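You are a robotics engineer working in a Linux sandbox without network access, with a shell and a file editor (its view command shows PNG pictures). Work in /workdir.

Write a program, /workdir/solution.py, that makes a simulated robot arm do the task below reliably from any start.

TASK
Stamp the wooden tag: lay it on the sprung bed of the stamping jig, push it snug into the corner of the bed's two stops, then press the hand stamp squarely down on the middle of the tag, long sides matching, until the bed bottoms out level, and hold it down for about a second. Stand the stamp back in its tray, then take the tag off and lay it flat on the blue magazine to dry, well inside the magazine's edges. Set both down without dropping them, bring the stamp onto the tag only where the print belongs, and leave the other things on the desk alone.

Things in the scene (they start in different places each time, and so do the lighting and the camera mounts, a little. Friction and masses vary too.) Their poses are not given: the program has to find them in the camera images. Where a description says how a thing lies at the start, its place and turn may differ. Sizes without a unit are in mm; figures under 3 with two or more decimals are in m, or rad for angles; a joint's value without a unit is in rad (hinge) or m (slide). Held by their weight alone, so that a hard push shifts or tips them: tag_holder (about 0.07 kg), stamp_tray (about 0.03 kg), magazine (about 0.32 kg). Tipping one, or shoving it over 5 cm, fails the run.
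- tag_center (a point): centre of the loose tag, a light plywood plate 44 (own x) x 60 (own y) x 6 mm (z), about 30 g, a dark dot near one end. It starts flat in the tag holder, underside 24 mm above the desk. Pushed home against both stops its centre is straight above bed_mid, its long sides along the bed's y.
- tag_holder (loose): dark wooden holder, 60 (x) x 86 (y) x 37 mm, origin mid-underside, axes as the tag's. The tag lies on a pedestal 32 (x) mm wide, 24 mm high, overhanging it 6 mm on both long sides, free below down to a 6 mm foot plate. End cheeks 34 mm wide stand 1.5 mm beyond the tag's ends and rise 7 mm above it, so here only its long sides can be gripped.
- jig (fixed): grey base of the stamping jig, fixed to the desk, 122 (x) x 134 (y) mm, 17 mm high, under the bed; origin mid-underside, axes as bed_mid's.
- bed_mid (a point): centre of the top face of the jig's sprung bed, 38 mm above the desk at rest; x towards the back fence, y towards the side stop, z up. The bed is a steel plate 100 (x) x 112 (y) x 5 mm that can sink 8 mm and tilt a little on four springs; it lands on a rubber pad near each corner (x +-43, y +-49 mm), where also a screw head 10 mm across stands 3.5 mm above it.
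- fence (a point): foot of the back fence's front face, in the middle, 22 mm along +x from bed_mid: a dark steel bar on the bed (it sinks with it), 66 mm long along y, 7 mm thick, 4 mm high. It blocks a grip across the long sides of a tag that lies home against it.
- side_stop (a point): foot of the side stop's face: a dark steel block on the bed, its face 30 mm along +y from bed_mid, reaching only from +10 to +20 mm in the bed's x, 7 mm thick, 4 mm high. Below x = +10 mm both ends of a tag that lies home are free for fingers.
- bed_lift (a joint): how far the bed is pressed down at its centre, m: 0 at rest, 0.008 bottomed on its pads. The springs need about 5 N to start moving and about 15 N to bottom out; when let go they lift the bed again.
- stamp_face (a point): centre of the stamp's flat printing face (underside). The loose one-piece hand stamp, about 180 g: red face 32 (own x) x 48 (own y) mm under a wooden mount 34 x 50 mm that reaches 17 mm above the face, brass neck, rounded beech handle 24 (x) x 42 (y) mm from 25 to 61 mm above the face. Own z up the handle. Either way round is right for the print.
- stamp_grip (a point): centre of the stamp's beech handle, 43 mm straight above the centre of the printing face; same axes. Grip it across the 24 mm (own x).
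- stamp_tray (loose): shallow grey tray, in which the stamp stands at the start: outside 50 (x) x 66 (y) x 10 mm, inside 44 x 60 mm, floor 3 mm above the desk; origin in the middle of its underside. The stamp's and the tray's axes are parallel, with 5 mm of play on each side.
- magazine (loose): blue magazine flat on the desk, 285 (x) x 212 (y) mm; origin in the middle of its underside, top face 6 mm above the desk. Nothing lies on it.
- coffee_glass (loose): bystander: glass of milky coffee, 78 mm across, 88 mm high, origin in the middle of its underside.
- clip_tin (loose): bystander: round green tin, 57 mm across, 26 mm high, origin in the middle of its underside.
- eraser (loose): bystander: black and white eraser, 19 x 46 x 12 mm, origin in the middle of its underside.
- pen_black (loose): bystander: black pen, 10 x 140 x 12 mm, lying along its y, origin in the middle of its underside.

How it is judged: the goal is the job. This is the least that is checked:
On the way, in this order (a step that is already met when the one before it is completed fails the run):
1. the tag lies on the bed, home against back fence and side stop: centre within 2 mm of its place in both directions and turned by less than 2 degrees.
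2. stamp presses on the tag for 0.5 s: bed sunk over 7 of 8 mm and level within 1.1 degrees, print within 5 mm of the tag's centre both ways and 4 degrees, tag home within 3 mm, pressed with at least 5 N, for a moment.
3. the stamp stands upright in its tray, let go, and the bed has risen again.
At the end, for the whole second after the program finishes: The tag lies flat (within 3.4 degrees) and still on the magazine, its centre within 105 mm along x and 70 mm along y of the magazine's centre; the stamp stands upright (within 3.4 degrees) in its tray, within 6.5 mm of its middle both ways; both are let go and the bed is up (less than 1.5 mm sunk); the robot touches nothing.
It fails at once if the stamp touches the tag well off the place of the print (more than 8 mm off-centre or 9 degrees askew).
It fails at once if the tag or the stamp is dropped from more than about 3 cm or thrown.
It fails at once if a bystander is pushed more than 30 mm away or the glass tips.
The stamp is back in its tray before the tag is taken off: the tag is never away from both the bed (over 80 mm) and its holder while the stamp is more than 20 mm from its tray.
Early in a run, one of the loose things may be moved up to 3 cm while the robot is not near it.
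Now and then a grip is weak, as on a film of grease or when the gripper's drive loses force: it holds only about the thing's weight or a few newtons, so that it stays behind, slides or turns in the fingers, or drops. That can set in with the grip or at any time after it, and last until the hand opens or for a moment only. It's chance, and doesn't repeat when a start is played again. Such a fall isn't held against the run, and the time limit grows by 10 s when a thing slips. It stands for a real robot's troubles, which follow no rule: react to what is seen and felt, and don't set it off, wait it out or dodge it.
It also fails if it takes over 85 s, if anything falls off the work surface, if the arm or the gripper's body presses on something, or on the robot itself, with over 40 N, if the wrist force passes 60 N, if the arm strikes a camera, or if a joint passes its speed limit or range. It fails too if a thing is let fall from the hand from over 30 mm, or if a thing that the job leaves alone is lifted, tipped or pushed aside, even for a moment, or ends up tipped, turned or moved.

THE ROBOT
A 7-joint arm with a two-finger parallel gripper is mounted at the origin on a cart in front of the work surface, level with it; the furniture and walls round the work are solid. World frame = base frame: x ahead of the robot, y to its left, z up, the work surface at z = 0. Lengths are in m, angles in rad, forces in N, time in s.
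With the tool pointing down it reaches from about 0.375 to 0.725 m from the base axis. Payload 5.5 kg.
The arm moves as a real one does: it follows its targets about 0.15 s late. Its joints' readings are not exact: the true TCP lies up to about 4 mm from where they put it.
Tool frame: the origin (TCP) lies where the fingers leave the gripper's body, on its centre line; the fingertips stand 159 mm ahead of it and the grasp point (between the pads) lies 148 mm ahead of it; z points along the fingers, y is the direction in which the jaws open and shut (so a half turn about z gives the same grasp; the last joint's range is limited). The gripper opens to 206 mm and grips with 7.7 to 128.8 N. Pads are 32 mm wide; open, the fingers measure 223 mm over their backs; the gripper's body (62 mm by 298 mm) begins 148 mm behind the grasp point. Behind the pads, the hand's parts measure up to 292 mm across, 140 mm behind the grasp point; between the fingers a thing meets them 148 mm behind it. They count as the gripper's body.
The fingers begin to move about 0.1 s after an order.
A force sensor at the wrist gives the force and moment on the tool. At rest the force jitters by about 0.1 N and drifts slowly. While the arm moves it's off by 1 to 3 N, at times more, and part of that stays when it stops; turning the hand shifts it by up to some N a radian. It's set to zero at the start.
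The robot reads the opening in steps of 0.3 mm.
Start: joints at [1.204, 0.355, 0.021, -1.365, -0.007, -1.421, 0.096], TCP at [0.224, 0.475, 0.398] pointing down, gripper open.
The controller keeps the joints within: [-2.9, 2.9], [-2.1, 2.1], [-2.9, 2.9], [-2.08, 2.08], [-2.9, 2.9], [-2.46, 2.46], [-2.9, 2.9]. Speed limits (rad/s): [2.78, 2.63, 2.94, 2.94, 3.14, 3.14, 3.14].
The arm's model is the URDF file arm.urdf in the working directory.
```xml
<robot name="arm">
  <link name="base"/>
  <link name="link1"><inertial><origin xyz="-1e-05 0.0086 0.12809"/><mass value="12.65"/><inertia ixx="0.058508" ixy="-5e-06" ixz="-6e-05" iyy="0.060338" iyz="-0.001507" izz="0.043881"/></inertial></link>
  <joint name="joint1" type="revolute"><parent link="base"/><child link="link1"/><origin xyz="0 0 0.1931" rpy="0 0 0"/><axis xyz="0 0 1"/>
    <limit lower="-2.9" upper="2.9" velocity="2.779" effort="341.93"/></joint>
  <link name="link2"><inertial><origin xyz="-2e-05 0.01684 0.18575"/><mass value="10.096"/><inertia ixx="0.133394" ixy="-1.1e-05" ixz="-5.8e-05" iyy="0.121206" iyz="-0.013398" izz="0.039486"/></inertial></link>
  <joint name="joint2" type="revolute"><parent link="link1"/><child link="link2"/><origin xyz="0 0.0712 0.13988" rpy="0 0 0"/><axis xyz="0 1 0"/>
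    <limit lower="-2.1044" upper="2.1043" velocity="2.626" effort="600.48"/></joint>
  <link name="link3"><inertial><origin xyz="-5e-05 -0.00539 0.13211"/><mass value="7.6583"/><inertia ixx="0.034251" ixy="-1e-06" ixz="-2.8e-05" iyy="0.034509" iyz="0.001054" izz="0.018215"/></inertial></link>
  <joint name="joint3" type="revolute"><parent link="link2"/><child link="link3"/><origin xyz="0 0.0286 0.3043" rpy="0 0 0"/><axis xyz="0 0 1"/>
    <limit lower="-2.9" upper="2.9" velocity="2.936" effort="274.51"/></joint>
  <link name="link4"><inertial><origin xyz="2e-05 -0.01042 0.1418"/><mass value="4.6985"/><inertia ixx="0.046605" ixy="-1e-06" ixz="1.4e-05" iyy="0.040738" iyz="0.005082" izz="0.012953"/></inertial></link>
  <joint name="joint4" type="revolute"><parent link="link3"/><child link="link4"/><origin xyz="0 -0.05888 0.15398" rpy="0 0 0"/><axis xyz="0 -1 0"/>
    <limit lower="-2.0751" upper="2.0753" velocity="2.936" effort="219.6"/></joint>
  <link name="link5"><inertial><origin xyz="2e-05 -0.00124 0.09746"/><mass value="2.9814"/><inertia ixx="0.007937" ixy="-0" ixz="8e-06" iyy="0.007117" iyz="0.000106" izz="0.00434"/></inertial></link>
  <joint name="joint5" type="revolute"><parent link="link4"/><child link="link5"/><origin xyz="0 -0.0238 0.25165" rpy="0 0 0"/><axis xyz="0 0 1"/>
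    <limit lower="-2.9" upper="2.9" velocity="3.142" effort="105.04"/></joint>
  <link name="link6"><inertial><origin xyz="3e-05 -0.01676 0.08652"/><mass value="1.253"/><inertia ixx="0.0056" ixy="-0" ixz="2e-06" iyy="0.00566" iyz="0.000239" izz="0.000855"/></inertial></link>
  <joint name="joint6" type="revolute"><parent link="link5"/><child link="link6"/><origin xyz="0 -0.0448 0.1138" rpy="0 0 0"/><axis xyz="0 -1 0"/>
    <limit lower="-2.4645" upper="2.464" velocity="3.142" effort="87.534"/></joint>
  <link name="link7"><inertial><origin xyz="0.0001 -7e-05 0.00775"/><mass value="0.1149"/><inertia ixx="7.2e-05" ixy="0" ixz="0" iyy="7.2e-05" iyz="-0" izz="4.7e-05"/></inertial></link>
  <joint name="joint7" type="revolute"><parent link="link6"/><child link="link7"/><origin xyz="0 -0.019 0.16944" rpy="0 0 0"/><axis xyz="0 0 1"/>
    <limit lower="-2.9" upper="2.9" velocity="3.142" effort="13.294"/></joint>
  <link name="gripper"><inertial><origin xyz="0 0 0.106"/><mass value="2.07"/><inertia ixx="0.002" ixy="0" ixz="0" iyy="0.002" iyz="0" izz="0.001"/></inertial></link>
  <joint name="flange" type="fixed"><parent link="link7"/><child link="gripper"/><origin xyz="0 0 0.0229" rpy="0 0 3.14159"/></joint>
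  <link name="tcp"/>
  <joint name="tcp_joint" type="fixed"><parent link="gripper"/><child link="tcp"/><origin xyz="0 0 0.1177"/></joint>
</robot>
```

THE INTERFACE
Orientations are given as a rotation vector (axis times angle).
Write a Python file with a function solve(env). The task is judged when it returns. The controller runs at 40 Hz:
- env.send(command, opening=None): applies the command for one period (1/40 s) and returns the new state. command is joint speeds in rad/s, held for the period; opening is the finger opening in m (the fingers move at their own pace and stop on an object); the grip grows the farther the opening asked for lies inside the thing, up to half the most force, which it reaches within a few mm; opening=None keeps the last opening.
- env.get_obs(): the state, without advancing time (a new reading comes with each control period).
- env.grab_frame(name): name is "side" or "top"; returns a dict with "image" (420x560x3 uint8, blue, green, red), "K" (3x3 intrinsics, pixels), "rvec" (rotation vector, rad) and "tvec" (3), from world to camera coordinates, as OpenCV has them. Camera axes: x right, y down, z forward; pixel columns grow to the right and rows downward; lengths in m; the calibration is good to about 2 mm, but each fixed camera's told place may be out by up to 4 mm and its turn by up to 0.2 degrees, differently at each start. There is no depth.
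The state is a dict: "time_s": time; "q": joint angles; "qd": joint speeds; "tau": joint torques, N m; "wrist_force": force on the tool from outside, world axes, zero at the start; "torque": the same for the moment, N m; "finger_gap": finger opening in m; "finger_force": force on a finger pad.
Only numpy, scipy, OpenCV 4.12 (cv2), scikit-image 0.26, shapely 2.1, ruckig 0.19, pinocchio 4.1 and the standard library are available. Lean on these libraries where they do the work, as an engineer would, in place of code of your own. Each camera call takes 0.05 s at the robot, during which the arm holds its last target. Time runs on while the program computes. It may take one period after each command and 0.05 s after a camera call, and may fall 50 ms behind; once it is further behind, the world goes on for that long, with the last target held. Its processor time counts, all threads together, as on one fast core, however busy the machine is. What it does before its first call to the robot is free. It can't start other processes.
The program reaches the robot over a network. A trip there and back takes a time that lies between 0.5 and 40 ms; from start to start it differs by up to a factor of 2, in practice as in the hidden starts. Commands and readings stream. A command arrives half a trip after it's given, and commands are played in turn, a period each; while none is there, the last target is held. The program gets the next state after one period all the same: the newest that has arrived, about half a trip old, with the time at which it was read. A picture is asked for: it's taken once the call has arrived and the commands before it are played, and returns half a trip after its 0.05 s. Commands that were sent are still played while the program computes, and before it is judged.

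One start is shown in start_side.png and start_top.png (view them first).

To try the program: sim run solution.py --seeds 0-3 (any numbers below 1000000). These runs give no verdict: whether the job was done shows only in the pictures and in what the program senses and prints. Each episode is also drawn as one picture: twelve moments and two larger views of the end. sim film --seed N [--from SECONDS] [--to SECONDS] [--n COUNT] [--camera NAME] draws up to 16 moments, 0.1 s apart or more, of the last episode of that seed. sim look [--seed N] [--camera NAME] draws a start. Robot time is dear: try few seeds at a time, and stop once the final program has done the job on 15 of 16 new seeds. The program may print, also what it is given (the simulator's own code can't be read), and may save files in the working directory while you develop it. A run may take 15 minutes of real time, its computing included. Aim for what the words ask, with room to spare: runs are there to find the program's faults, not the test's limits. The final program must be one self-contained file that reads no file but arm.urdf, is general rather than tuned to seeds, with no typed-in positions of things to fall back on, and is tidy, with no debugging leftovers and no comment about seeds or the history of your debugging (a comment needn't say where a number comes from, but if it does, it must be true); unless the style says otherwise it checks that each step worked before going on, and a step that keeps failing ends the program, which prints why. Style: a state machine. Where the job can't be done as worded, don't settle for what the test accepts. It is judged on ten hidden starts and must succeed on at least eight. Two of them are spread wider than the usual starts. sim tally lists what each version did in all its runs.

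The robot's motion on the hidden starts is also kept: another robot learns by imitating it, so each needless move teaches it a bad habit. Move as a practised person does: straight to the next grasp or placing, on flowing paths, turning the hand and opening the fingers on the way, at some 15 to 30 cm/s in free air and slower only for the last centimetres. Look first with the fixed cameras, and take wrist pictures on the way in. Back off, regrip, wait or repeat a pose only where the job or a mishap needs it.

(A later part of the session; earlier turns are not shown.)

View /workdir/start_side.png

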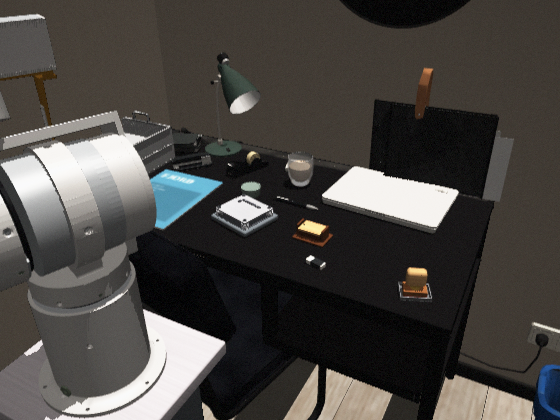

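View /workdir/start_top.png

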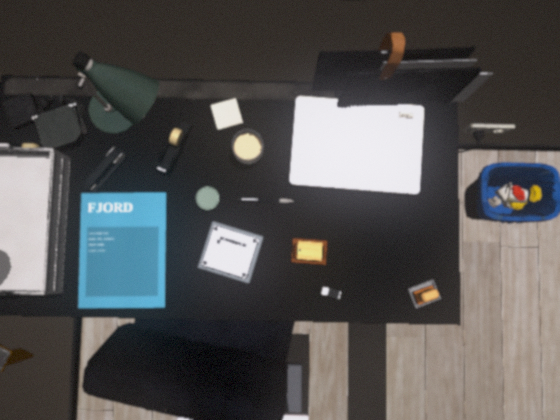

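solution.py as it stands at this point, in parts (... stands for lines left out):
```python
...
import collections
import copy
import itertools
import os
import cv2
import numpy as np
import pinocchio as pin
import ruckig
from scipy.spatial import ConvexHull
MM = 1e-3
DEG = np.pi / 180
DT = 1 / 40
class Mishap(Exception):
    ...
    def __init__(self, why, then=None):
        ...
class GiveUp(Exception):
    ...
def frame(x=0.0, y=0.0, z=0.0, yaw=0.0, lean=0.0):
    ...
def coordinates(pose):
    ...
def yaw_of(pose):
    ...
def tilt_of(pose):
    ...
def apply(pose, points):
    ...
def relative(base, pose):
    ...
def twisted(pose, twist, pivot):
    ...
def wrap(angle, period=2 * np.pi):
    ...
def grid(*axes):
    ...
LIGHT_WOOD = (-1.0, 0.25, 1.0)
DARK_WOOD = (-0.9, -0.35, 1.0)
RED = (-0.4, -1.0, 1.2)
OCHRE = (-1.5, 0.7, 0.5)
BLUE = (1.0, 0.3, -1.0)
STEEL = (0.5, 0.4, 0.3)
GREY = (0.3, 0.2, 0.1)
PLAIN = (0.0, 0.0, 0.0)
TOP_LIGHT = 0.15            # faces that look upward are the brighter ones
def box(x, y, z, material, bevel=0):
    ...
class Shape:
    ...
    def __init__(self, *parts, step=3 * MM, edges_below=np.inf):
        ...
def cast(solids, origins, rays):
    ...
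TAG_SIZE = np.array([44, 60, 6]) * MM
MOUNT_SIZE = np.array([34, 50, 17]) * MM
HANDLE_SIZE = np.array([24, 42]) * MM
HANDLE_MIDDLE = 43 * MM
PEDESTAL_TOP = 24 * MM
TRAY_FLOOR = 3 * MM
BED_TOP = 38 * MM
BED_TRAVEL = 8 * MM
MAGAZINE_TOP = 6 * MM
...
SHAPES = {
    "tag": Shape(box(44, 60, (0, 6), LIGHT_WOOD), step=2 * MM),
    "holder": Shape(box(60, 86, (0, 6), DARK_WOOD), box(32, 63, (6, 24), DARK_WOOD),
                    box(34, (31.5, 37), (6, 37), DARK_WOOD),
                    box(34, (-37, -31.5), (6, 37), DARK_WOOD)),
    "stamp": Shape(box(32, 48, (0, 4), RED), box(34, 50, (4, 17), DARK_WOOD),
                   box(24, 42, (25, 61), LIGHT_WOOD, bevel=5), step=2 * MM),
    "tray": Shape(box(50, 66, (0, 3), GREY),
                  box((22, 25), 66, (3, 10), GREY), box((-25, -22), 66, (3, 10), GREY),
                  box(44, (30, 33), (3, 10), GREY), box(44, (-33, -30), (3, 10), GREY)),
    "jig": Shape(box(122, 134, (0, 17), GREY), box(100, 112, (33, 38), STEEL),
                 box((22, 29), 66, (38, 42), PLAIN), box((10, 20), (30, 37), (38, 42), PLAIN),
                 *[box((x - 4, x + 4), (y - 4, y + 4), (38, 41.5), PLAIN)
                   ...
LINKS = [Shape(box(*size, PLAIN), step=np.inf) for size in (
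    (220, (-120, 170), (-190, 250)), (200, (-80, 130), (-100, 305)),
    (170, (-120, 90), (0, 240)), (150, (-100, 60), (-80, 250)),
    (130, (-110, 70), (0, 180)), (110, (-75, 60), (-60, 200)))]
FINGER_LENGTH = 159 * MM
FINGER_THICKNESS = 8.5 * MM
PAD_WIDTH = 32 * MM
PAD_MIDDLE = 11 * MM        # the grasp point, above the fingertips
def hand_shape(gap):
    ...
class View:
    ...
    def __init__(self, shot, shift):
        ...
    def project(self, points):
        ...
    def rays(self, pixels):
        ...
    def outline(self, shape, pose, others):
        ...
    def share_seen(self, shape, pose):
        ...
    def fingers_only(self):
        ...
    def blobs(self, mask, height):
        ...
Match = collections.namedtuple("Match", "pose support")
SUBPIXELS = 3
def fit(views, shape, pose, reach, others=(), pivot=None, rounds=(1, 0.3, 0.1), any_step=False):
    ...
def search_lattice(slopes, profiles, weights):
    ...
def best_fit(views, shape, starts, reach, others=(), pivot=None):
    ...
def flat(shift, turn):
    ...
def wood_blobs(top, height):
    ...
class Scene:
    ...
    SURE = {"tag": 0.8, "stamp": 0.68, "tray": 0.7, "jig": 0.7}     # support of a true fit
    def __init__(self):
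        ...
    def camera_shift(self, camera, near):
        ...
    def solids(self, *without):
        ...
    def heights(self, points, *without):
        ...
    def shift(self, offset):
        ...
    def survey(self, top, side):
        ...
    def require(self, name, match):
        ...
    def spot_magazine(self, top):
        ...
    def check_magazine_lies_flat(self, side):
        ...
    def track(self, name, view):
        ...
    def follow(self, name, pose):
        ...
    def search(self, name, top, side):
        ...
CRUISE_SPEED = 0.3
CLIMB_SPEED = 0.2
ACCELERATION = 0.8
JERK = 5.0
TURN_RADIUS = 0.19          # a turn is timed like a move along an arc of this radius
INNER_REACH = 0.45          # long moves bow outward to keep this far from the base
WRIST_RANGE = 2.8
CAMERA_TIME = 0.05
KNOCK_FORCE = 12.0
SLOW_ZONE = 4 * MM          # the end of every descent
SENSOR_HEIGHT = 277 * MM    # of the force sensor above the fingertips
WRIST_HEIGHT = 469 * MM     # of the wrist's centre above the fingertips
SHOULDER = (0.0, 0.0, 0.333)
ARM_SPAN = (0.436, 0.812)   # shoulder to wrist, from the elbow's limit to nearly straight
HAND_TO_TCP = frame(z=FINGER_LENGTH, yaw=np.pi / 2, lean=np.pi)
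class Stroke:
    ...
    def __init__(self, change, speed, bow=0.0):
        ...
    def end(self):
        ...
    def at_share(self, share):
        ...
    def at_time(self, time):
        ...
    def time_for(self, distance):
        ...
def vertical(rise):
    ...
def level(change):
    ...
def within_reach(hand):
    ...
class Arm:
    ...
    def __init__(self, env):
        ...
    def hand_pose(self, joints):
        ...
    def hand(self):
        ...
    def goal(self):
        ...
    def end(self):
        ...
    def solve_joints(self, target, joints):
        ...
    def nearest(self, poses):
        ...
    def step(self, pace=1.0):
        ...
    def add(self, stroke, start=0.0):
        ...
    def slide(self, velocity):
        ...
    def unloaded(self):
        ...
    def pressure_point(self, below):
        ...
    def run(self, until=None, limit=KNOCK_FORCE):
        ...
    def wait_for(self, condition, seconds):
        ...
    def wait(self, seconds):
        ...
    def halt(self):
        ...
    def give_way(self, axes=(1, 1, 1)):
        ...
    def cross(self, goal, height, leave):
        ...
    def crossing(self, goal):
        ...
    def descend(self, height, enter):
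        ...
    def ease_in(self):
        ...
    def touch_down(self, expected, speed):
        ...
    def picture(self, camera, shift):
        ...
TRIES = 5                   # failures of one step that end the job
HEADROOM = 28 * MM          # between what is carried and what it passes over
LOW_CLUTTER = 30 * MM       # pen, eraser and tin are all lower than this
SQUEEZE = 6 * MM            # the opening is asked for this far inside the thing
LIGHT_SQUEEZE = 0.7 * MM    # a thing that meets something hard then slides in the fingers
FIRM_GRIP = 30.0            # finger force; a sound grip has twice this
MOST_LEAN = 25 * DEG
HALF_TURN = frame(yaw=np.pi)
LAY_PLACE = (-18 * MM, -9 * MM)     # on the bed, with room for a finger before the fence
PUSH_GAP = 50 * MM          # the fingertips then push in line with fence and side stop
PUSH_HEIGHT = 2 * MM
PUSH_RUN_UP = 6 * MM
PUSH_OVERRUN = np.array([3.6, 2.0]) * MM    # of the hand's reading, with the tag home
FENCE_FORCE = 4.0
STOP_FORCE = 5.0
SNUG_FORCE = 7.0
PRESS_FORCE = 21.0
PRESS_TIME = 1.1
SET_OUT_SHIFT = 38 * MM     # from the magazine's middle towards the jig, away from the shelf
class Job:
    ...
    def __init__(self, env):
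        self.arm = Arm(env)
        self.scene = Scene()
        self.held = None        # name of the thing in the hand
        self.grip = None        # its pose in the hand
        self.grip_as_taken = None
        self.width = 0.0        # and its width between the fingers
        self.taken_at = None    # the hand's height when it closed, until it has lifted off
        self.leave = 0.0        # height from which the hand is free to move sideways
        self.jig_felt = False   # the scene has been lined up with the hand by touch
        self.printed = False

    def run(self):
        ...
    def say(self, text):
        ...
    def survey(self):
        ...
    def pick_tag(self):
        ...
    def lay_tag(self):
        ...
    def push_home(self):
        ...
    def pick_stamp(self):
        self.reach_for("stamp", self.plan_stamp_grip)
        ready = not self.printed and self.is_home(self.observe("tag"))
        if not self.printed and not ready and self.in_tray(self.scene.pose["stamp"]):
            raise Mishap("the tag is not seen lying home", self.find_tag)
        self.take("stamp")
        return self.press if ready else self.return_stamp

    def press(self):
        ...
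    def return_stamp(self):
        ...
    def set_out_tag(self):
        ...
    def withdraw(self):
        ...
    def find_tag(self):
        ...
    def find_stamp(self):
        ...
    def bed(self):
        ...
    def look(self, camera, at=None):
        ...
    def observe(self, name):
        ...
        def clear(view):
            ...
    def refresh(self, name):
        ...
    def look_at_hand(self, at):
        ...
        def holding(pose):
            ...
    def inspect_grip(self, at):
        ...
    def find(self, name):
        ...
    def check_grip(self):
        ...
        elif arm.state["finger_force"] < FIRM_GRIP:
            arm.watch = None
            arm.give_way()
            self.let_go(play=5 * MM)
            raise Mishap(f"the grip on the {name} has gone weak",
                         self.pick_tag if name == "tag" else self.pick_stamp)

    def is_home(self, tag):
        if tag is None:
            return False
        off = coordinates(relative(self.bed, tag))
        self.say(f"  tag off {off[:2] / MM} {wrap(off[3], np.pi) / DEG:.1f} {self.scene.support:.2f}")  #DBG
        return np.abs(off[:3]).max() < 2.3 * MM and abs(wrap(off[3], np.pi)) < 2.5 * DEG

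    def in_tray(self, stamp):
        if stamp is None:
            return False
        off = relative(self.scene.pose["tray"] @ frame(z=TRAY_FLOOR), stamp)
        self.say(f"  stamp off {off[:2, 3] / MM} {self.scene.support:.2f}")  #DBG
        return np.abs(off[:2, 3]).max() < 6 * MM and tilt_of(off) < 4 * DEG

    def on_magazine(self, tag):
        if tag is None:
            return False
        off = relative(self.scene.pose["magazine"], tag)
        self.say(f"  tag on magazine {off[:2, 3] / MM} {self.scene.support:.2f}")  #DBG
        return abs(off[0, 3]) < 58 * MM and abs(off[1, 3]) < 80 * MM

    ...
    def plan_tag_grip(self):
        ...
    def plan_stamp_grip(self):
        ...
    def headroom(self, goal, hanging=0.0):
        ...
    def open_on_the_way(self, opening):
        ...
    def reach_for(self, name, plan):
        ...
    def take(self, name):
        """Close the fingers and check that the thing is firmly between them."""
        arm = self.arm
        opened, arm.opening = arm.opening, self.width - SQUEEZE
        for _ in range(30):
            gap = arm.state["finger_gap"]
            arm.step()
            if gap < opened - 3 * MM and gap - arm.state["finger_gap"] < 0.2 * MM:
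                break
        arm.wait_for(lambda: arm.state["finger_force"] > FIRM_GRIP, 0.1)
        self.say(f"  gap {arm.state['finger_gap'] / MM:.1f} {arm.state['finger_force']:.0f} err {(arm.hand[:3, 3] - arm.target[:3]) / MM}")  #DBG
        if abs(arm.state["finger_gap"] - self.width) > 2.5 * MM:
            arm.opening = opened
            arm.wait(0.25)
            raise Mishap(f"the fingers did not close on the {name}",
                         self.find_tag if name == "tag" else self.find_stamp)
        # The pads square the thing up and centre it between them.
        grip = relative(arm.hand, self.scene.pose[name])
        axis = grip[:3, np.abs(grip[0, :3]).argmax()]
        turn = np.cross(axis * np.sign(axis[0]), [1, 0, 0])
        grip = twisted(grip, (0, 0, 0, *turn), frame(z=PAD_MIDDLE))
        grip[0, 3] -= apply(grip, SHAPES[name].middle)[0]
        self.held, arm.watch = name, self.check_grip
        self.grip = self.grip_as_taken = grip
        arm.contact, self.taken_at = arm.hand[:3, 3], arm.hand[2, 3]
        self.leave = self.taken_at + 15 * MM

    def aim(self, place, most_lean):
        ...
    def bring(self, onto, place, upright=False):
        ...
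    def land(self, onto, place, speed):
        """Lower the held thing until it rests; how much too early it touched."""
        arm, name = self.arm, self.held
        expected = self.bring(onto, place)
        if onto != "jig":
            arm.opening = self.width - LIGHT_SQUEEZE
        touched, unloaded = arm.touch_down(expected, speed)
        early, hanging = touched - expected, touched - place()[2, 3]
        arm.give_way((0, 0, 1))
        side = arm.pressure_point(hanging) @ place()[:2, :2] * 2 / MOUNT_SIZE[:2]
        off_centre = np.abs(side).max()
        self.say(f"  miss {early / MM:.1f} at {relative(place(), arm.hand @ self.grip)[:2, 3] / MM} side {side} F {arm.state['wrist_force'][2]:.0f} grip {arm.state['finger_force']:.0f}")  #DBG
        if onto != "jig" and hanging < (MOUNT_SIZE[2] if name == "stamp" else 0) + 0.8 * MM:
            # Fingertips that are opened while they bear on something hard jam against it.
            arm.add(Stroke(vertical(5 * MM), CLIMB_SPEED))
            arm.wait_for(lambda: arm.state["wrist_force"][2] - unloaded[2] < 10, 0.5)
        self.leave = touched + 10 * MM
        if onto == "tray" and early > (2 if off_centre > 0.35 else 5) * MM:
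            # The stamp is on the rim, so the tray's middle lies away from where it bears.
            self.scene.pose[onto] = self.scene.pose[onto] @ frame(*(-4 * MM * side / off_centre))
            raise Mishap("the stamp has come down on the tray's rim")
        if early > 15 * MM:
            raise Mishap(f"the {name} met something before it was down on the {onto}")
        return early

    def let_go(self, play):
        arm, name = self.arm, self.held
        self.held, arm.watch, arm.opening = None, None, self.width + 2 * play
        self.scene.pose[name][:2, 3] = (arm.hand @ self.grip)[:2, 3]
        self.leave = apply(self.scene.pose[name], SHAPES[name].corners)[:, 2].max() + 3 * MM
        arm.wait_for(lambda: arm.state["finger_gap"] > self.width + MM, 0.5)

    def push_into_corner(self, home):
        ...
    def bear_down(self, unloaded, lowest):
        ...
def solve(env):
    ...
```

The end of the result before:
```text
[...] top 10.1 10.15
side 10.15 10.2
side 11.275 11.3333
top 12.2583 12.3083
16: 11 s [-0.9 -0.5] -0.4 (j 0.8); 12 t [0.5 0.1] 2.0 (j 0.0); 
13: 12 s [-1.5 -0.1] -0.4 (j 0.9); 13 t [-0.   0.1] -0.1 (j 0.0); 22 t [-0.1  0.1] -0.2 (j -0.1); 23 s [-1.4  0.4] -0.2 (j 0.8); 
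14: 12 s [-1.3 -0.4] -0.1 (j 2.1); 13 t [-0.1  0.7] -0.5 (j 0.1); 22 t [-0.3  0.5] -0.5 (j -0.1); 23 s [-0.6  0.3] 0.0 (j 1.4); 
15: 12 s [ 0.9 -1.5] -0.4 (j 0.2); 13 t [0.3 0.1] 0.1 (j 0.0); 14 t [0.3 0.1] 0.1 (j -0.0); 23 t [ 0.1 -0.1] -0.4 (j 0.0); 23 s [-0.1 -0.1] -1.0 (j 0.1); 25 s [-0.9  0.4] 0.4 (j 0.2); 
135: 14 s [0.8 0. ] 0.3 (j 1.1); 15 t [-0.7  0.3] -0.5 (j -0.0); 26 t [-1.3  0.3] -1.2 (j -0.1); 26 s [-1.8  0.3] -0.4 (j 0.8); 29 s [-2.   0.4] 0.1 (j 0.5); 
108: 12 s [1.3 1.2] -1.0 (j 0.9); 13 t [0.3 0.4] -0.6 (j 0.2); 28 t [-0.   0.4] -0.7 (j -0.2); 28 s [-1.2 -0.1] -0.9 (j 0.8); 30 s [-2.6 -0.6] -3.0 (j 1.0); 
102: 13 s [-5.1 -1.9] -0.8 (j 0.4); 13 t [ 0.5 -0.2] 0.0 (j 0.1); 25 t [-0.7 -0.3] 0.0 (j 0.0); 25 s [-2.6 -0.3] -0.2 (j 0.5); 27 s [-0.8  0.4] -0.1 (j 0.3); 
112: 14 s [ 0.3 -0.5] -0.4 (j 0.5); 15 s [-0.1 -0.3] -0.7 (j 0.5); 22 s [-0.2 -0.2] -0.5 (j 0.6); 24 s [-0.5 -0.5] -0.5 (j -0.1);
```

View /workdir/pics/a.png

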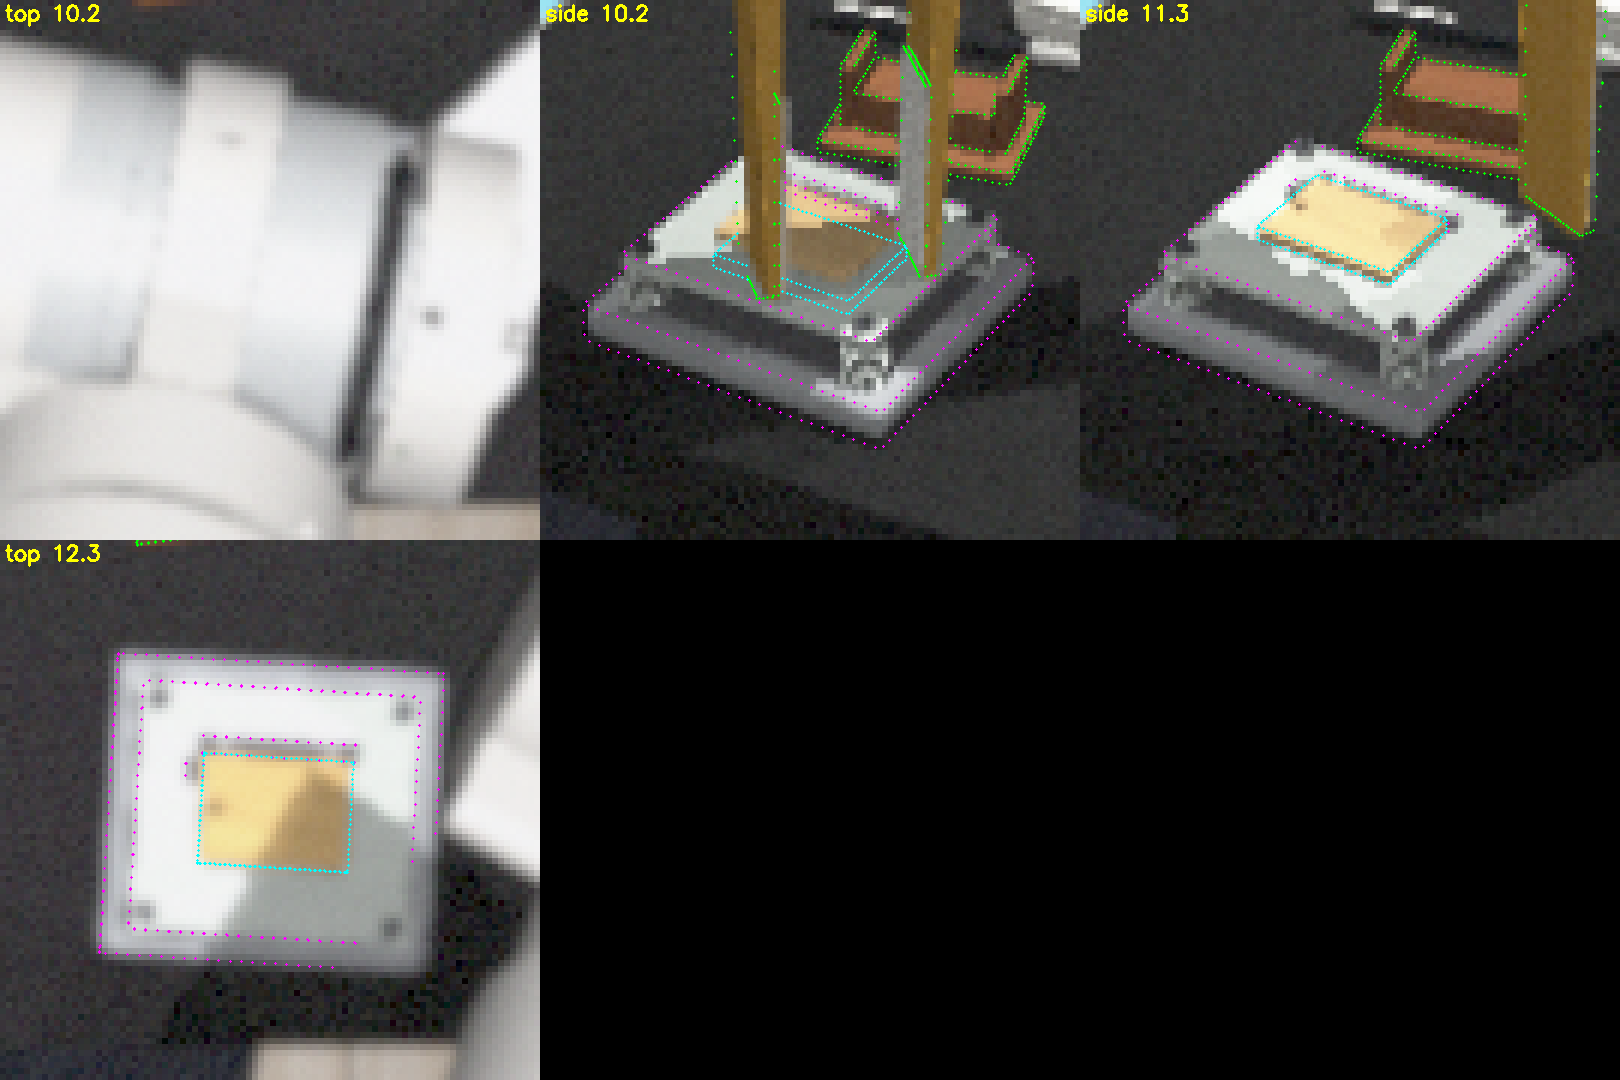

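```bash
cd /workdir; cat > dev/p11.py <<'E'
exec(open('dev/ed.py').read())
rep('''        ready = not self.printed and self.is_home(self.observe("tag"))
''','''        ready = not self.printed and self.tag_seen_home()
''')
rep('''    def is_home(self, tag):''','''    def tag_seen_home(self):
        """The edge of a shadow can mislead one camera, so the other gets a say."""
        return (self.is_home(self.observe("tag"))
                or self.is_home(self.scene.track("tag", self.look("side", at="tag"))))

    def is_home(self, tag):''')
rep("np.abs(off[:3]).max() < 2.3 * MM and abs(wrap(off[3], np.pi)) < 2.5 * DEG","np.abs(off[:3]).max() < 2 * MM and abs(wrap(off[3], np.pi)) < 2 * DEG")
between('''        early, hanging = touched - expected''','''    def let_go''','''        early, hanging = touched - expected, touched - place()[2, 3]
        arm.give_way((0, 0, 1))
        self.leave = touched + 10 * MM
        self.say(f"  miss {early / MM:.1f} at {relative(place(), arm.hand @ self.grip)[:2, 3] / MM} F {arm.state['wrist_force'][2]:.0f} grip {arm.state['finger_force']:.0f}")  #DBG
        if onto == "tray":
            self.check_off_the_rim(early, hanging)
        elif early > 15 * MM:
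            raise Mishap(f"the {name} met something before it was down on the {onto}")
        if onto != "jig" and hanging < (MOUNT_SIZE[2] if name == "stamp" else 0) + 0.8 * MM:
            # Fingertips that are opened while they bear on something hard jam against it.
            arm.add(Stroke(vertical(5 * MM), CLIMB_SPEED))
            arm.wait_for(lambda: arm.state["wrist_force"][2] - unloaded[2] < 10, 0.5)
        return early

''')
rep('''    def on_magazine(self, tag):''','''    def check_off_the_rim(self, early, hanging):
        """A stamp that touches early is on the tray's rim, or has slid down in the fingers."""
        tray = self.scene.pose["tray"]
        side = self.arm.pressure_point(hanging) @ tray[:2, :2] * 2 / MOUNT_SIZE[:2]
        off_centre = np.abs(side).max()
        no_deeper = abs(hanging - self.deepest) < 0.6 * MM
        self.deepest = min(hanging, self.deepest)
        if early > (5.5 if no_deeper or off_centre < 0.35 else 2) * MM:
            # The tray's middle lies away from where the stamp bears.
            self.scene.pose["tray"] = tray @ frame(*(-3.2 * MM * side / off_centre))
            raise Mishap("the stamp has touched down above the tray's floor")

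    def on_magazine(self, tag):''')
rep('''        self.leave = 0.0        # height''','''        self.deepest = np.inf   # how low the hand has got in setting the stamp into the tray
        self.leave = 0.0        # height''')
rep('''        self.grip = self.grip_as_taken = grip
''','''        self.grip = self.grip_as_taken = grip
        self.deepest = np.inf
''')
save()
E
python3 dev/p11.py; sed -n '/^# ---.* the job/,$p' solution.py
```

```text
# ---------------------------------------------------------------- the job

TRIES = 5                   # failures of one step that end the job
HEADROOM = 28 * MM          # between what is carried and what it passes over
LOW_CLUTTER = 30 * MM       # pen, eraser and tin are all lower than this
SQUEEZE = 6 * MM            # the opening is asked for this far inside the thing
LIGHT_SQUEEZE = 0.7 * MM    # a thing that meets something hard then slides in the fingers
FIRM_GRIP = 30.0            # finger force; a sound grip has twice this
MOST_LEAN = 25 * DEG
HALF_TURN = frame(yaw=np.pi)

LAY_PLACE = (-18 * MM, -9 * MM)     # on the bed, with room for a finger before the fence
PUSH_GAP = 50 * MM          # the fingertips then push in line with fence and side stop
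PUSH_HEIGHT = 2 * MM
PUSH_RUN_UP = 6 * MM
PUSH_OVERRUN = np.array([3.6, 2.0]) * MM    # of the hand's reading, with the tag home
FENCE_FORCE = 4.0
STOP_FORCE = 5.0
SNUG_FORCE = 7.0
PRESS_FORCE = 21.0
PRESS_TIME = 1.1
SET_OUT_SHIFT = 38 * MM     # from the magazine's middle towards the jig, away from the shelf


class Job:
    """Each state is a method that does one step, checks it and returns the next state."""

    def __init__(self, env):
        self.arm = Arm(env)
        self.scene = Scene()
        self.held = None        # name of the thing in the hand
        self.grip = None        # its pose in the hand
        self.grip_as_taken = None
        self.width = 0.0        # and its width between the fingers
        self.taken_at = None    # the hand's height when it closed, until it has lifted off
        self.deepest = np.inf   # how low the hand has got in setting the stamp into the tray
        self.leave = 0.0        # height from which the hand is free to move sideways
        self.jig_felt = False   # the scene has been lined up with the hand by touch
        self.printed = False

    def run(self):
        failures = collections.Counter()
        state = self.survey
        while state:
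            self.say(state.__name__)
            try:
                state = state()
            except Mishap as mishap:
                self.say(f"  {mishap}")
                failures[state] += 1
                if failures[state] >= TRIES:
                    raise GiveUp(f"{state.__name__} failed {TRIES} times: {mishap}") from mishap
                self.arm.watch = None
                self.arm.halt()
                self.arm.watch = self.check_grip if self.held else None
                state = mishap.then or state
        self.say("done")

    def say(self, text):
        print(f"{self.arm.state['time_s']:5.1f} s  {text}")

    # ---- states

    def survey(self):
        self.scene.survey(self.look("top"), self.look("side"))
        return self.pick_tag

    def pick_tag(self):
        self.reach_for("tag", self.plan_tag_grip)
        if self.printed and not self.in_tray(self.observe("stamp")):
            raise Mishap("the stamp is not seen standing in its tray", self.find_stamp)
        self.take("tag")
        return self.set_out_tag if self.printed else self.lay_tag

    def lay_tag(self):
        early = self.land("jig", lambda: self.bed @ frame(*LAY_PLACE), 12 * MM)
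        self.let_go(play=5 * MM)
        if abs(early) > 5 * MM or tilt_of(self.grip) > DEG:
            raise Mishap("the tag did not come down flat on the bed", self.find_tag)
        self.scene.shift(np.array([0, 0, np.clip(early, -1.5 * MM, 1.5 * MM)]))
        return self.push_home

    def push_home(self):
        """Take the tag's near corner between the open fingertips and push it home."""
        arm, bed = self.arm, self.bed
        corner = np.r_[-TAG_SIZE[:2] / 2, PUSH_HEIGHT]
        pusher = frame(*corner, yaw=-np.pi / 4) @ frame(y=(PUSH_GAP - PAD_WIDTH) / 2)
        lies = apply(relative(bed, self.scene.pose["tag"]), SHAPES["tag"].corners)[:, :2].min(0)
        start = bed @ frame(*(lies - corner[:2] - PUSH_RUN_UP)) @ pusher
        goal = arm.nearest([start, start @ HALF_TURN])
        above = bed[2, 3] + TAG_SIZE[2] + 3 * MM
        near = np.hypot(*(goal - arm.goal)[:2]) < 60 * MM
        arm.cross(goal, above + 6 * MM if near else self.headroom(goal), self.leave)
        arm.descend(goal[2] + SLOW_ZONE, above)
        self.open_on_the_way(PUSH_GAP)
        self.leave = above
        arm.ease_in()

        try:
            felt = self.push_into_corner((bed @ pusher)[:3, 3]) - PUSH_OVERRUN
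        finally:
            # Opening lets go with no drag on the tag, unlike drawing the hand back.
            arm.opening = PUSH_GAP + 12 * MM
            arm.give_way((1, 1, 0))
            self.scene.follow("stamp", self.observe("stamp"))
            arm.add(Stroke(np.r_[bed[:3, :3] @ [-3 * MM, -3 * MM, 0], 0, 0], CLIMB_SPEED))
        self.say(f"  stops felt {felt / MM} mm")  #DBG
        if np.abs(felt).max() > 8 * MM:
            raise Mishap("the tag stopped short of the corner", self.find_tag)
        self.scene.shift(bed[:3, :3] @ [*felt, 0])
        self.scene.pose["tag"], self.jig_felt = self.bed, True
        return self.pick_stamp

    def pick_stamp(self):
        self.reach_for("stamp", self.plan_stamp_grip)
        ready = not self.printed and self.tag_seen_home()
        if not self.printed and not ready and self.in_tray(self.scene.pose["stamp"]):
            raise Mishap("the tag is not seen lying home", self.find_tag)
        self.take("stamp")
        return self.press if ready else self.return_stamp

    def press(self):
        arm = self.arm
        expected = self.bring("jig", lambda: self.bed @ frame(z=TAG_SIZE[2]), upright=True)
        touched, unloaded = arm.touch_down(expected, 14 * MM)
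        self.say(f"  miss {(touched - expected) / MM:.1f} at {relative(self.bed, arm.hand @ self.grip)[:2, 3] / MM}")  #DBG
        force = self.bear_down(unloaded, lowest=expected - 40 * MM)
        bottom = arm.hand[2, 3]
        self.say(f"  pressed with {force:.0f} N, {(touched - bottom) / MM:.1f} mm deep")
        self.printed = touched - bottom > BED_TRAVEL - 2 * MM
        self.refresh("tray")

        grip_height = bottom + BED_TRAVEL - self.bed[2, 3] - TAG_SIZE[2] + PAD_MIDDLE
        slid = abs(grip_height - HANDLE_MIDDLE) > 4 * MM or arm.state["finger_force"] < FIRM_GRIP
        top = bottom + BED_TRAVEL + (1 if slid else 5) * MM
        # The elbow unsticks before the shoulder, which would drag the tag towards the base.
        outward = 2 * MM * arm.target[:2] / np.hypot(*arm.target[:2])
        arm.add(Stroke(np.r_[outward, 0, 0, 0], 0.04))
        arm.add(Stroke(vertical(top - arm.target[2]), 0.04))
        arm.run(arm.end - 0.15, limit=np.inf)
        arm.contact, self.leave = arm.hand[:3, 3], top + 5 * MM
        if slid:
            arm.wait(0.3)
            self.let_go(play=6 * MM)
            raise Mishap("the stamp has lost its hold in the fingers", self.pick_stamp)
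        if not self.printed:
            raise Mishap("the bed stopped before it was down", self.return_stamp)
        return self.return_stamp

    def return_stamp(self):
        scene = self.scene
        self.land("tray", lambda: scene.pose["tray"] @ frame(z=TRAY_FLOOR), 7 * MM)
        self.let_go(play=10 * MM)
        if not self.printed:
            return self.find_tag
        scene.spot_magazine(self.look("top"))
        scene.check_magazine_lies_flat(self.look("side", at="magazine"))
        return self.pick_tag

    def set_out_tag(self):
        # With the jaws along the magazine, the gripper's long body stays over free desk.
        across_ends = abs(self.grip[0, 1]) > 0.5
        magazine = self.scene.pose["magazine"]
        nearer = SET_OUT_SHIFT * np.sign(relative(magazine, self.bed)[0, 3])
        place = magazine @ frame(nearer, 0, MAGAZINE_TOP, 0 if across_ends else np.pi / 2)
        self.land("magazine", lambda: place, 7 * MM)
        self.let_go(play=10 * MM)
        return self.withdraw

    def withdraw(self):
        self.arm.add(Stroke(vertical(0.07), CLIMB_SPEED))
        self.arm.run()
        if tilt_of(self.scene.pose["magazine"]) > DEG:
            raise GiveUp("the tag is on the magazine, but not flat: the magazine is wedged askew")
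        if not self.on_magazine(self.observe("tag")):
            raise Mishap("the tag is not seen lying on the magazine", self.find_tag)
        return None

    def find_tag(self):
        tag = self.find("tag")
        if self.printed:
            return None if self.on_magazine(tag) else self.pick_tag
        if self.jig_felt and self.is_home(tag):
            return self.pick_stamp
        on_bed = relative(self.bed, tag)
        x, y, z = on_bed[:3, 3] / MM
        pushable = (tilt_of(on_bed) < 3 * DEG and abs(wrap(yaw_of(on_bed), np.pi)) < 12 * DEG
                    and -30 < x < 2 and -14 < y < (2 if x > -8 else -4) and abs(z) < 2)
        return self.push_home if pushable else self.pick_tag

    def find_stamp(self):
        stamp = self.find("stamp")
        self.refresh("tray")
        if tilt_of(stamp) > 40 * DEG:
            raise GiveUp("the stamp has fallen over")
        if self.printed and self.in_tray(stamp):
            return self.pick_tag
        return self.pick_stamp

    # ---- looking

    @property
    def bed(self):
        return self.scene.pose["jig"] @ frame(z=BED_TOP)

    def look(self, camera, at=None):
        """A picture, lined up with the scene around a thing or else around the hand."""
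        near = (self.scene.pose[at] if at else self.arm.hand)[:3, 3]
        return self.arm.picture(camera, self.scene.camera_shift(camera, near))

    def observe(self, name):
        """A thing's pose as the camera with the clearer view has it; None if unseen."""
        def clear(view):
            return view.share_seen(SHAPES[name], self.scene.pose[name])

        views = [self.look("top")]
        if clear(views[0]) < 0.9:
            views.append(self.look("side", at=name))
        view = max(views, key=clear)
        pose = self.scene.track(name, view)
        if name == "stamp" and pose is not None and view is views[0]:
            # With one edge on the tray's rim, it leans.
            leaning = fit([view], SHAPES[name], pose, (3 * MM, 3 * MM, 0, 14 * DEG, 14 * DEG, 0),
                          self.scene.solids(name), pose @ frame(z=10 * MM), (1, 0.3)).pose
            return leaning if tilt_of(leaning) > 6 * DEG else pose
        return pose

    def refresh(self, name):
        pose = self.observe(name)
        self.say(f"  {name} {None if pose is None else relative(self.scene.pose[name], pose)[:2, 3] / MM} {self.scene.support:.2f}")  #DBG
        if pose is not None:
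            self.scene.pose[name] = pose

    def look_at_hand(self, at):
        """A side picture in which the hand's model lies on the fingers.

        Until the jig has been felt, this lines the whole scene up with the hand.
        """
        view = self.look("side", at)
        shape, hand = view.robot[0]
        # How far away the fingers are shows only at their tips, which the stamp obscures.
        reach = np.array([not self.jig_felt, 1, 0, 0, 0, 0]) * MM

        def holding(pose):
            return [(SHAPES[self.held], pose @ self.grip)] if self.held else []

        rough = fit([view.fingers_only()], shape, hand, 16 * reach, holding(hand))
        if rough.support < 0.5:
            return view
        seen = fit([view], shape, rough.pose, 6 * reach, holding(rough.pose),
                   rounds=(1, 0.3), any_step=True).pose
        self.say(f"  fingers {(hand - seen)[:2, 3] / MM} {rough.support:.2f}")  #DBG
        if self.jig_felt:
            view.robot[0] = shape, seen
        else:
            self.scene.shift((hand - seen)[:3, 3])
            view.eye = view.eye + (hand - seen)[:3, 3]
        return view

    def inspect_grip(self, at):
        """See how the thing sits in the fingers; True if it has turned in them."""
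        view = self.look_at_hand(at)
        hand = view.robot[0][1]
        name, shape, expected = self.held, SHAPES[self.held], hand @ self.grip
        pads = hand @ frame(z=PAD_MIDDLE if name == "stamp" else TAG_SIZE[2] / 2)
        others = self.scene.solids(name)
        reach = (0, 10 * MM, 6 * MM, 12 * DEG, 0, 0)
        match = fit([view], shape, expected, reach, others, pads)
        if match.support < self.scene.SURE[name]:
            slips = grid(np.arange(-2, 2) * 10 * MM, np.arange(-2, 3) * 20 * DEG)
            starts = [twisted(expected, (0, 0, drop, turn, 0, 0), pads) for drop, turn in slips]
            other = best_fit([view], shape, starts, reach, others, pads)
            match = other if other.support > match.support + 0.1 else match
        slip = coordinates(relative(pads, match.pose) @ np.linalg.inv(relative(pads, expected)))
        self.say(f"  slip {slip[1:3] / MM} {slip[4] / DEG:.1f} {match.support:.2f}")  #DBG
        if match.support < 0.55:
            return False
        if abs(slip[4]) > (4.5 if name == "stamp" else 9) * DEG:
            self.grip = relative(hand, match.pose)
            return True
        square = hand @ frame(*slip[:3]) @ self.grip
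        seen = fit([view], shape, square, (0, 4 * MM, 4 * MM, 0, 0, 0), others, pads, (1, 0.3)).pose
        _, along, up = relative(hand, seen)[:3, 3] - self.grip[:3, 3]
        self.say(f"  along {along / MM:.1f} up {up / MM:.1f} grip z {self.grip[2, 3] / MM:.1f}")  #DBG
        to_taken = self.grip_as_taken[1, 3] - self.grip[1, 3]
        if at == "tray" and abs(along - to_taken) < 5 * MM:
            along = to_taken    # what put the grip off centre at the tray will undo it there
        # The height of the grip is known better than it can be seen, unless it has slid down.
        self.grip = frame(0, along, up if name == "stamp" and up < -3.5 * MM else 0) @ self.grip
        return False

    def find(self, name):
        """Locate a thing that has got away, standing aside if the hand hides it."""
        arm, scene = self.arm, self.scene
        if name in scene.pose:
            pose = self.observe(name)
            if pose is not None and tilt_of(pose) < DEG:
                scene.pose[name] = pose
                return pose
        bearing = np.arctan2(arm.target[1], arm.target[0])
        bearing += 0.6 if bearing < 0.1 else -0.9
        aside = frame(0.5 * np.cos(bearing), 0.5 * np.sin(bearing), 0.17, arm.target[3])
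        arm.cross(arm.nearest([aside, aside @ HALF_TURN]), aside[2, 3], self.leave)
        arm.run()
        match = scene.search(name, self.look("top"), self.look("side", at="jig"))
        self.say(f"  search {match.pose[:3, 3] / MM} {tilt_of(match.pose) / DEG:.1f} {match.support:.2f}")  #DBG
        if match.support < 0.55:
            raise Mishap(f"the {name} is not to be seen")
        scene.pose[name] = match.pose
        return match.pose

    # ---- checks

    def check_grip(self):
        """Runs every period while something is held."""
        arm, name = self.arm, self.held
        if arm.state["finger_gap"] < self.width - 0.6 * SQUEEZE:
            self.held = arm.watch = None
            raise Mishap(f"the {name} has slipped out of the fingers",
                         self.find_tag if name == "tag" else self.find_stamp)
        if self.taken_at is None or arm.hand[2, 3] > self.taken_at + 3 * MM:
            self.taken_at = None
        elif arm.state["finger_force"] < FIRM_GRIP:
            arm.watch = None
            arm.give_way()
            self.let_go(play=5 * MM)
            raise Mishap(f"the grip on the {name} has gone weak",
                         self.pick_tag if name == "tag" else self.pick_stamp)

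    def tag_seen_home(self):
        """The edge of a shadow can mislead one camera, so the other gets a say."""
        return (self.is_home(self.observe("tag"))
                or self.is_home(self.scene.track("tag", self.look("side", at="tag"))))

    def is_home(self, tag):
        if tag is None:
            return False
        off = coordinates(relative(self.bed, tag))
        self.say(f"  tag off {off[:2] / MM} {wrap(off[3], np.pi) / DEG:.1f} {self.scene.support:.2f}")  #DBG
        return np.abs(off[:3]).max() < 2 * MM and abs(wrap(off[3], np.pi)) < 2 * DEG

    def in_tray(self, stamp):
        if stamp is None:
            return False
        off = relative(self.scene.pose["tray"] @ frame(z=TRAY_FLOOR), stamp)
        self.say(f"  stamp off {off[:2, 3] / MM} {self.scene.support:.2f}")  #DBG
        return np.abs(off[:2, 3]).max() < 6 * MM and tilt_of(off) < 4 * DEG

    def check_off_the_rim(self, early, hanging):
        """A stamp that touches early is on the tray's rim, or has slid down in the fingers."""
        tray = self.scene.pose["tray"]
        side = self.arm.pressure_point(hanging) @ tray[:2, :2] * 2 / MOUNT_SIZE[:2]
        off_centre = np.abs(side).max()
        no_deeper = abs(hanging - self.deepest) < 0.6 * MM
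        self.deepest = min(hanging, self.deepest)
        if early > (5.5 if no_deeper or off_centre < 0.35 else 2) * MM:
            # The tray's middle lies away from where the stamp bears.
            self.scene.pose["tray"] = tray @ frame(*(-3.2 * MM * side / off_centre))
            raise Mishap("the stamp has touched down above the tray's floor")

    def on_magazine(self, tag):
        if tag is None:
            return False
        off = relative(self.scene.pose["magazine"], tag)
        self.say(f"  tag on magazine {off[:2, 3] / MM} {self.scene.support:.2f}")  #DBG
        return abs(off[0, 3]) < 58 * MM and abs(off[1, 3]) < 80 * MM

    # ---- gripping and placing

    def plan_tag_grip(self):
        """The best way onto the tag's sides or ends: (hand pose, width, play per finger)."""
        tag = self.scene.pose["tag"]
        on_bed = apply(relative(self.bed, tag), SHAPES["tag"].corners)
        if np.abs(on_bed.max(0) - [22 * MM, 30 * MM, 6 * MM]).max() < 8 * MM:
            # Closing must move the tag off the side stop, never jam it against it.
            tag = frame(*self.bed[:3, 1] * -3.5 * MM) @ tag
        options = []
        for axis, aside, play in itertools.product((0, 1), (0, -10 * MM, 10 * MM),
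                                                   (14 * MM, 7 * MM, 4 * MM)):
            jaws = tag @ frame(z=TAG_SIZE[2] / 2, yaw=axis * np.pi / 2) @ frame(y=aside)
            hand = frame(*jaws[:3, 3], yaw_of(jaws))
            across = TAG_SIZE[axis] / 2 + np.linspace(2 * MM, play + FINGER_THICKNESS + MM, 7)
            footprint = grid(np.r_[-across, across], np.linspace(-18.5, 18.5, 11) * MM, [0])
            floor = self.scene.heights(apply(hand, footprint), "tag").max()
            tips = max(hand[2, 3] - TAG_SIZE[2] / 2 - 2.2 * MM, floor + 0.7 * MM)
            overlap = min(hand[2, 3] + TAG_SIZE[2] / 2 - tips, 4.5 * MM)
            cost = (-overlap + 0.03 * abs(aside) - 0.05 * play + 0.2 * MM * axis
                    + 10 * MM * abs(jaws[2, 0]))
            hand[2, 3] = tips
            options.append((cost, hand, TAG_SIZE[axis], play))
        return min(options, key=lambda option: option[0])[1:]

    def plan_stamp_grip(self):
        handle = self.scene.pose["stamp"] @ frame(z=HANDLE_MIDDLE)
        hand = frame(*handle[:3, 3], yaw_of(handle)) @ frame(z=-PAD_MIDDLE)
        return hand, HANDLE_SIZE[0], 12 * MM

    def headroom(self, goal, hanging=0.0):
        """Height of the fingertips at which the way to the goal is clear."""
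        stroke = self.arm.crossing(goal)
        way = [self.arm.goal[:2] + stroke.at_share(share)[:2]
               for share in np.linspace(0, 1, 2 + int(stroke.length / 0.04))]
        swept = (np.array(way)[:, None] + grid(*[np.linspace(-0.05, 0.05, 6)] * 2)).reshape(-1, 2)
        highest = max(self.scene.heights(swept, self.held).max(), LOW_CLUTTER)
        return highest + hanging + HEADROOM

    def open_on_the_way(self, opening):
        """Set the opening as soon as the fingers are clear of what they have left."""
        while self.arm.strokes and self.arm.hand[2, 3] < self.leave - 2 * MM:
            self.arm.run(self.arm.clock + DT / 2)
        self.arm.opening = opening

    def reach_for(self, name, plan):
        """Bring the open fingers round a thing, with a last look on the way in."""
        arm, scene = self.arm, self.scene
        for _ in range(3):
            hand, self.width, play = plan()
            if not within_reach(hand):
                raise GiveUp(f"the {name} is out of reach")
            goal = arm.nearest([hand, hand @ HALF_TURN])
            above = apply(scene.pose[name], SHAPES[name].corners)[:, 2].max() + 8 * MM
            way = goal - arm.goal
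            if (np.hypot(*way[:2]) < 5 * MM and np.abs(way[3:]).max() < 5 * DEG
                    and arm.hand[2, 3] < above - 10 * MM and arm.opening > self.width):
                arm.add(Stroke(way, CLIMB_SPEED))       # the fingers are round it already
                arm.run()
                arm.wait(0.15)
                return
            arm.cross(goal, max(self.headroom(goal), above + 25 * MM), self.leave)
            last_look = arm.descend(goal[2] + SLOW_ZONE, above)
            self.open_on_the_way(self.width + 2 * play)
            self.leave = above
            arm.run(last_look)

            view = self.look_at_hand(at=name)
            seen = scene.track(name, view)  #DBG
            if seen is not None: self.say(f"  seen {relative(scene.pose[name], seen)[:2, 3] / MM} {yaw_of(relative(scene.pose[name], seen)) / DEG:.1f} {scene.support:.2f}")  #DBG
            scene.follow(name, scene.track(name, view))
            hand = plan()[0]
            correction = arm.nearest([hand, hand @ HALF_TURN]) - goal
            if np.linalg.norm(correction[:3]) < 15 * MM and abs(correction[3]) < 10 * DEG:
                arm.add(Stroke(correction, CRUISE_SPEED))
                arm.ease_in()
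                return
            self.say(f"  the {name} has moved")
            arm.halt()
        raise Mishap(f"the {name} is not where it was seen")

    def take(self, name):
        """Close the fingers and check that the thing is firmly between them."""
        arm = self.arm
        opened, arm.opening = arm.opening, self.width - SQUEEZE
        for _ in range(30):
            gap = arm.state["finger_gap"]
            arm.step()
            if gap < opened - 3 * MM and gap - arm.state["finger_gap"] < 0.2 * MM:
                break
        arm.wait_for(lambda: arm.state["finger_force"] > FIRM_GRIP, 0.1)
        self.say(f"  gap {arm.state['finger_gap'] / MM:.1f} {arm.state['finger_force']:.0f} err {(arm.hand[:3, 3] - arm.target[:3]) / MM}")  #DBG
        if abs(arm.state["finger_gap"] - self.width) > 2.5 * MM:
            arm.opening = opened
            arm.wait(0.25)
            raise Mishap(f"the fingers did not close on the {name}",
                         self.find_tag if name == "tag" else self.find_stamp)
        # The pads square the thing up and centre it between them.
        grip = relative(arm.hand, self.scene.pose[name])
        axis = grip[:3, np.abs(grip[0, :3]).argmax()]
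        turn = np.cross(axis * np.sign(axis[0]), [1, 0, 0])
        grip = twisted(grip, (0, 0, 0, *turn), frame(z=PAD_MIDDLE))
        grip[0, 3] -= apply(grip, SHAPES[name].middle)[0]
        self.held, arm.watch = name, self.check_grip
        self.grip = self.grip_as_taken = grip
        self.deepest = np.inf
        arm.contact, self.taken_at = arm.hand[:3, 3], arm.hand[2, 3]
        self.leave = self.taken_at + 15 * MM

    def aim(self, place, most_lean):
        """The hand's coordinates at which the held thing, or a fingertip, touches a place."""
        hands = []
        for turn in (0, np.pi):
            yaw, lean = coordinates(frame(yaw=yaw_of(place) + turn) @ np.linalg.inv(self.grip))[3:]
            for lean in (np.clip(lean, -most_lean, most_lean), 0.0):
                thing = frame(yaw=yaw, lean=lean) @ self.grip
                lowest = min(apply(thing, SHAPES[self.held].corners)[:, 2].min(),
                             -PAD_WIDTH / 2 * abs(np.sin(lean)))
                hand = frame(*(place[:3, 3] - [*thing[:2, 3], lowest]), yaw, lean)
                if within_reach(hand):
                    break
            hands.append(hand)
        return self.arm.nearest(hands)

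    def bring(self, onto, place, upright=False):
        """Carry the held thing to place() on a thing; the height at which it should touch."""
        arm = self.arm
        arm.opening = self.width - SQUEEZE
        most_lean = 0.0 if onto == "magazine" else MOST_LEAN    # a shelf hangs close by there
        for _ in range(3):
            goal = self.aim(place(), most_lean)
            arm.cross(goal, self.headroom(goal, hanging=goal[2] - place()[2, 3]), self.leave)
            # The jig's bed gives; the tray, its rim and the magazine do not.
            slow = {"jig": SLOW_ZONE, "tray": 10 * MM, "magazine": 6 * MM}[onto]
            slow += 60 * MM * tilt_of(place())
            last_look = arm.descend(goal[2] + slow, goal[2] + slow + 8 * MM)
            arm.run(last_look)
            self.leave = goal[2] + 14 * MM
            if self.inspect_grip(onto) and upright:
                raise Mishap("the stamp has turned in the fingers", self.return_stamp)
            correction = self.aim(place(), most_lean) - goal
            if np.linalg.norm(correction[:3]) < 15 * MM and np.abs(correction[3:]).max() < DEG:
                arm.add(Stroke(correction, CRUISE_SPEED))
                self.scene.pose[self.held] = place()
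                return (goal + correction)[2]
            self.say(f"  the {self.held} has shifted in the fingers")
            arm.halt()
        raise Mishap(f"the {self.held} keeps shifting in the fingers")

    def land(self, onto, place, speed):
        """Lower the held thing until it rests; how much too early it touched."""
        arm, name = self.arm, self.held
        expected = self.bring(onto, place)
        if onto != "jig":
            arm.opening = self.width - LIGHT_SQUEEZE
        touched, unloaded = arm.touch_down(expected, speed)
        early, hanging = touched - expected, touched - place()[2, 3]
        arm.give_way((0, 0, 1))
        self.leave = touched + 10 * MM
        self.say(f"  miss {early / MM:.1f} at {relative(place(), arm.hand @ self.grip)[:2, 3] / MM} F {arm.state['wrist_force'][2]:.0f} grip {arm.state['finger_force']:.0f}")  #DBG
        if onto == "tray":
            self.check_off_the_rim(early, hanging)
        elif early > 15 * MM:
            raise Mishap(f"the {name} met something before it was down on the {onto}")
        if onto != "jig" and hanging < (MOUNT_SIZE[2] if name == "stamp" else 0) + 0.8 * MM:
            # Fingertips that are opened while they bear on something hard jam against it.
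            arm.add(Stroke(vertical(5 * MM), CLIMB_SPEED))
            arm.wait_for(lambda: arm.state["wrist_force"][2] - unloaded[2] < 10, 0.5)
        return early

    def let_go(self, play):
        arm, name = self.arm, self.held
        self.held, arm.watch, arm.opening = None, None, self.width + 2 * play
        self.scene.pose[name][:2, 3] = (arm.hand @ self.grip)[:2, 3]
        self.leave = apply(self.scene.pose[name], SHAPES[name].corners)[:, 2].max() + 3 * MM
        arm.wait_for(lambda: arm.state["finger_gap"] > self.width + MM, 0.5)

    def push_into_corner(self, home):
        """Push to the fence, along it to the side stop, and snug; where the hand ends."""
        arm = self.arm
        axes = self.bed[:3, :2]
        unloaded = np.median([state["wrist_force"] for state in list(arm.history)[-3:]], axis=0)
        velocity = np.zeros(2)
        at_fence = at_stop = False
        for _ in range(round(6 / DT)):
            load = unloaded - arm.state["wrist_force"]
            force = load @ axes
            at = (arm.hand[:3, 3] - home) @ axes
            to_go = (home - arm.target[:3]) @ axes
            if at.max() > 12 * MM or np.abs(force).max() > 30:
                break
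            if not at_fence and force[0] > FENCE_FORCE and at[0] > -8 * MM:
                at_fence, velocity[0] = True, 0.0
                arm.give_way((1, 1, 0))
            # Sliding along the fence takes up to as much force as pushes the tag against it.
            if at_fence and not at_stop and force[1] > STOP_FORCE + max(force[0], 0):
                at_stop, velocity[1] = True, 0.0
            if at_stop:
                wanted = 7 * MM * (force < (SNUG_FORCE, STOP_FORCE))
                if not wanted.any():
                    self.say(f"  force {force} {load[2]:.1f}")  #DBG
                    return at
            elif at_fence:
                wanted = np.array([5 * MM * (force[0] < FENCE_FORCE), 10 * MM])
            else:
                wanted = np.array([np.interp(to_go[0], (MM, 10 * MM), (10 * MM, 45 * MM)),
                                   np.clip((to_go[1] - 3.5 * MM) * 6, 0, 35 * MM)])
            velocity += np.clip(wanted - velocity, -0.4 * DT, 0.4 * DT)
            arm.slide(axes @ velocity)
        raise Mishap("the stops were not felt", self.find_tag)

    def bear_down(self, unloaded, lowest):
        """Press until the force is well past what the springs need, and hold; that force."""
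        arm = self.arm
        arm.origin, arm.strokes = arm.target, []
        held_down = 0.0
        while held_down < PRESS_TIME:
            force = arm.state["wrist_force"][2] - unloaded[2]
            if force < PRESS_FORCE - (3 if held_down else 0):
                held_down = 0.0
                arm.slide([0, 0, -np.interp(force, (7, 13), (14 * MM, 3 * MM))])
            else:
                held_down += DT
                arm.step()
            if arm.target[2] < lowest:
                raise Mishap("the bed does not bottom out", self.return_stamp)
        return force


def solve(env):
    cv2.setNumThreads(1)
    try:
        Job(env).run()
    except GiveUp as reason:
        print(f"gave up: {reason}")
```

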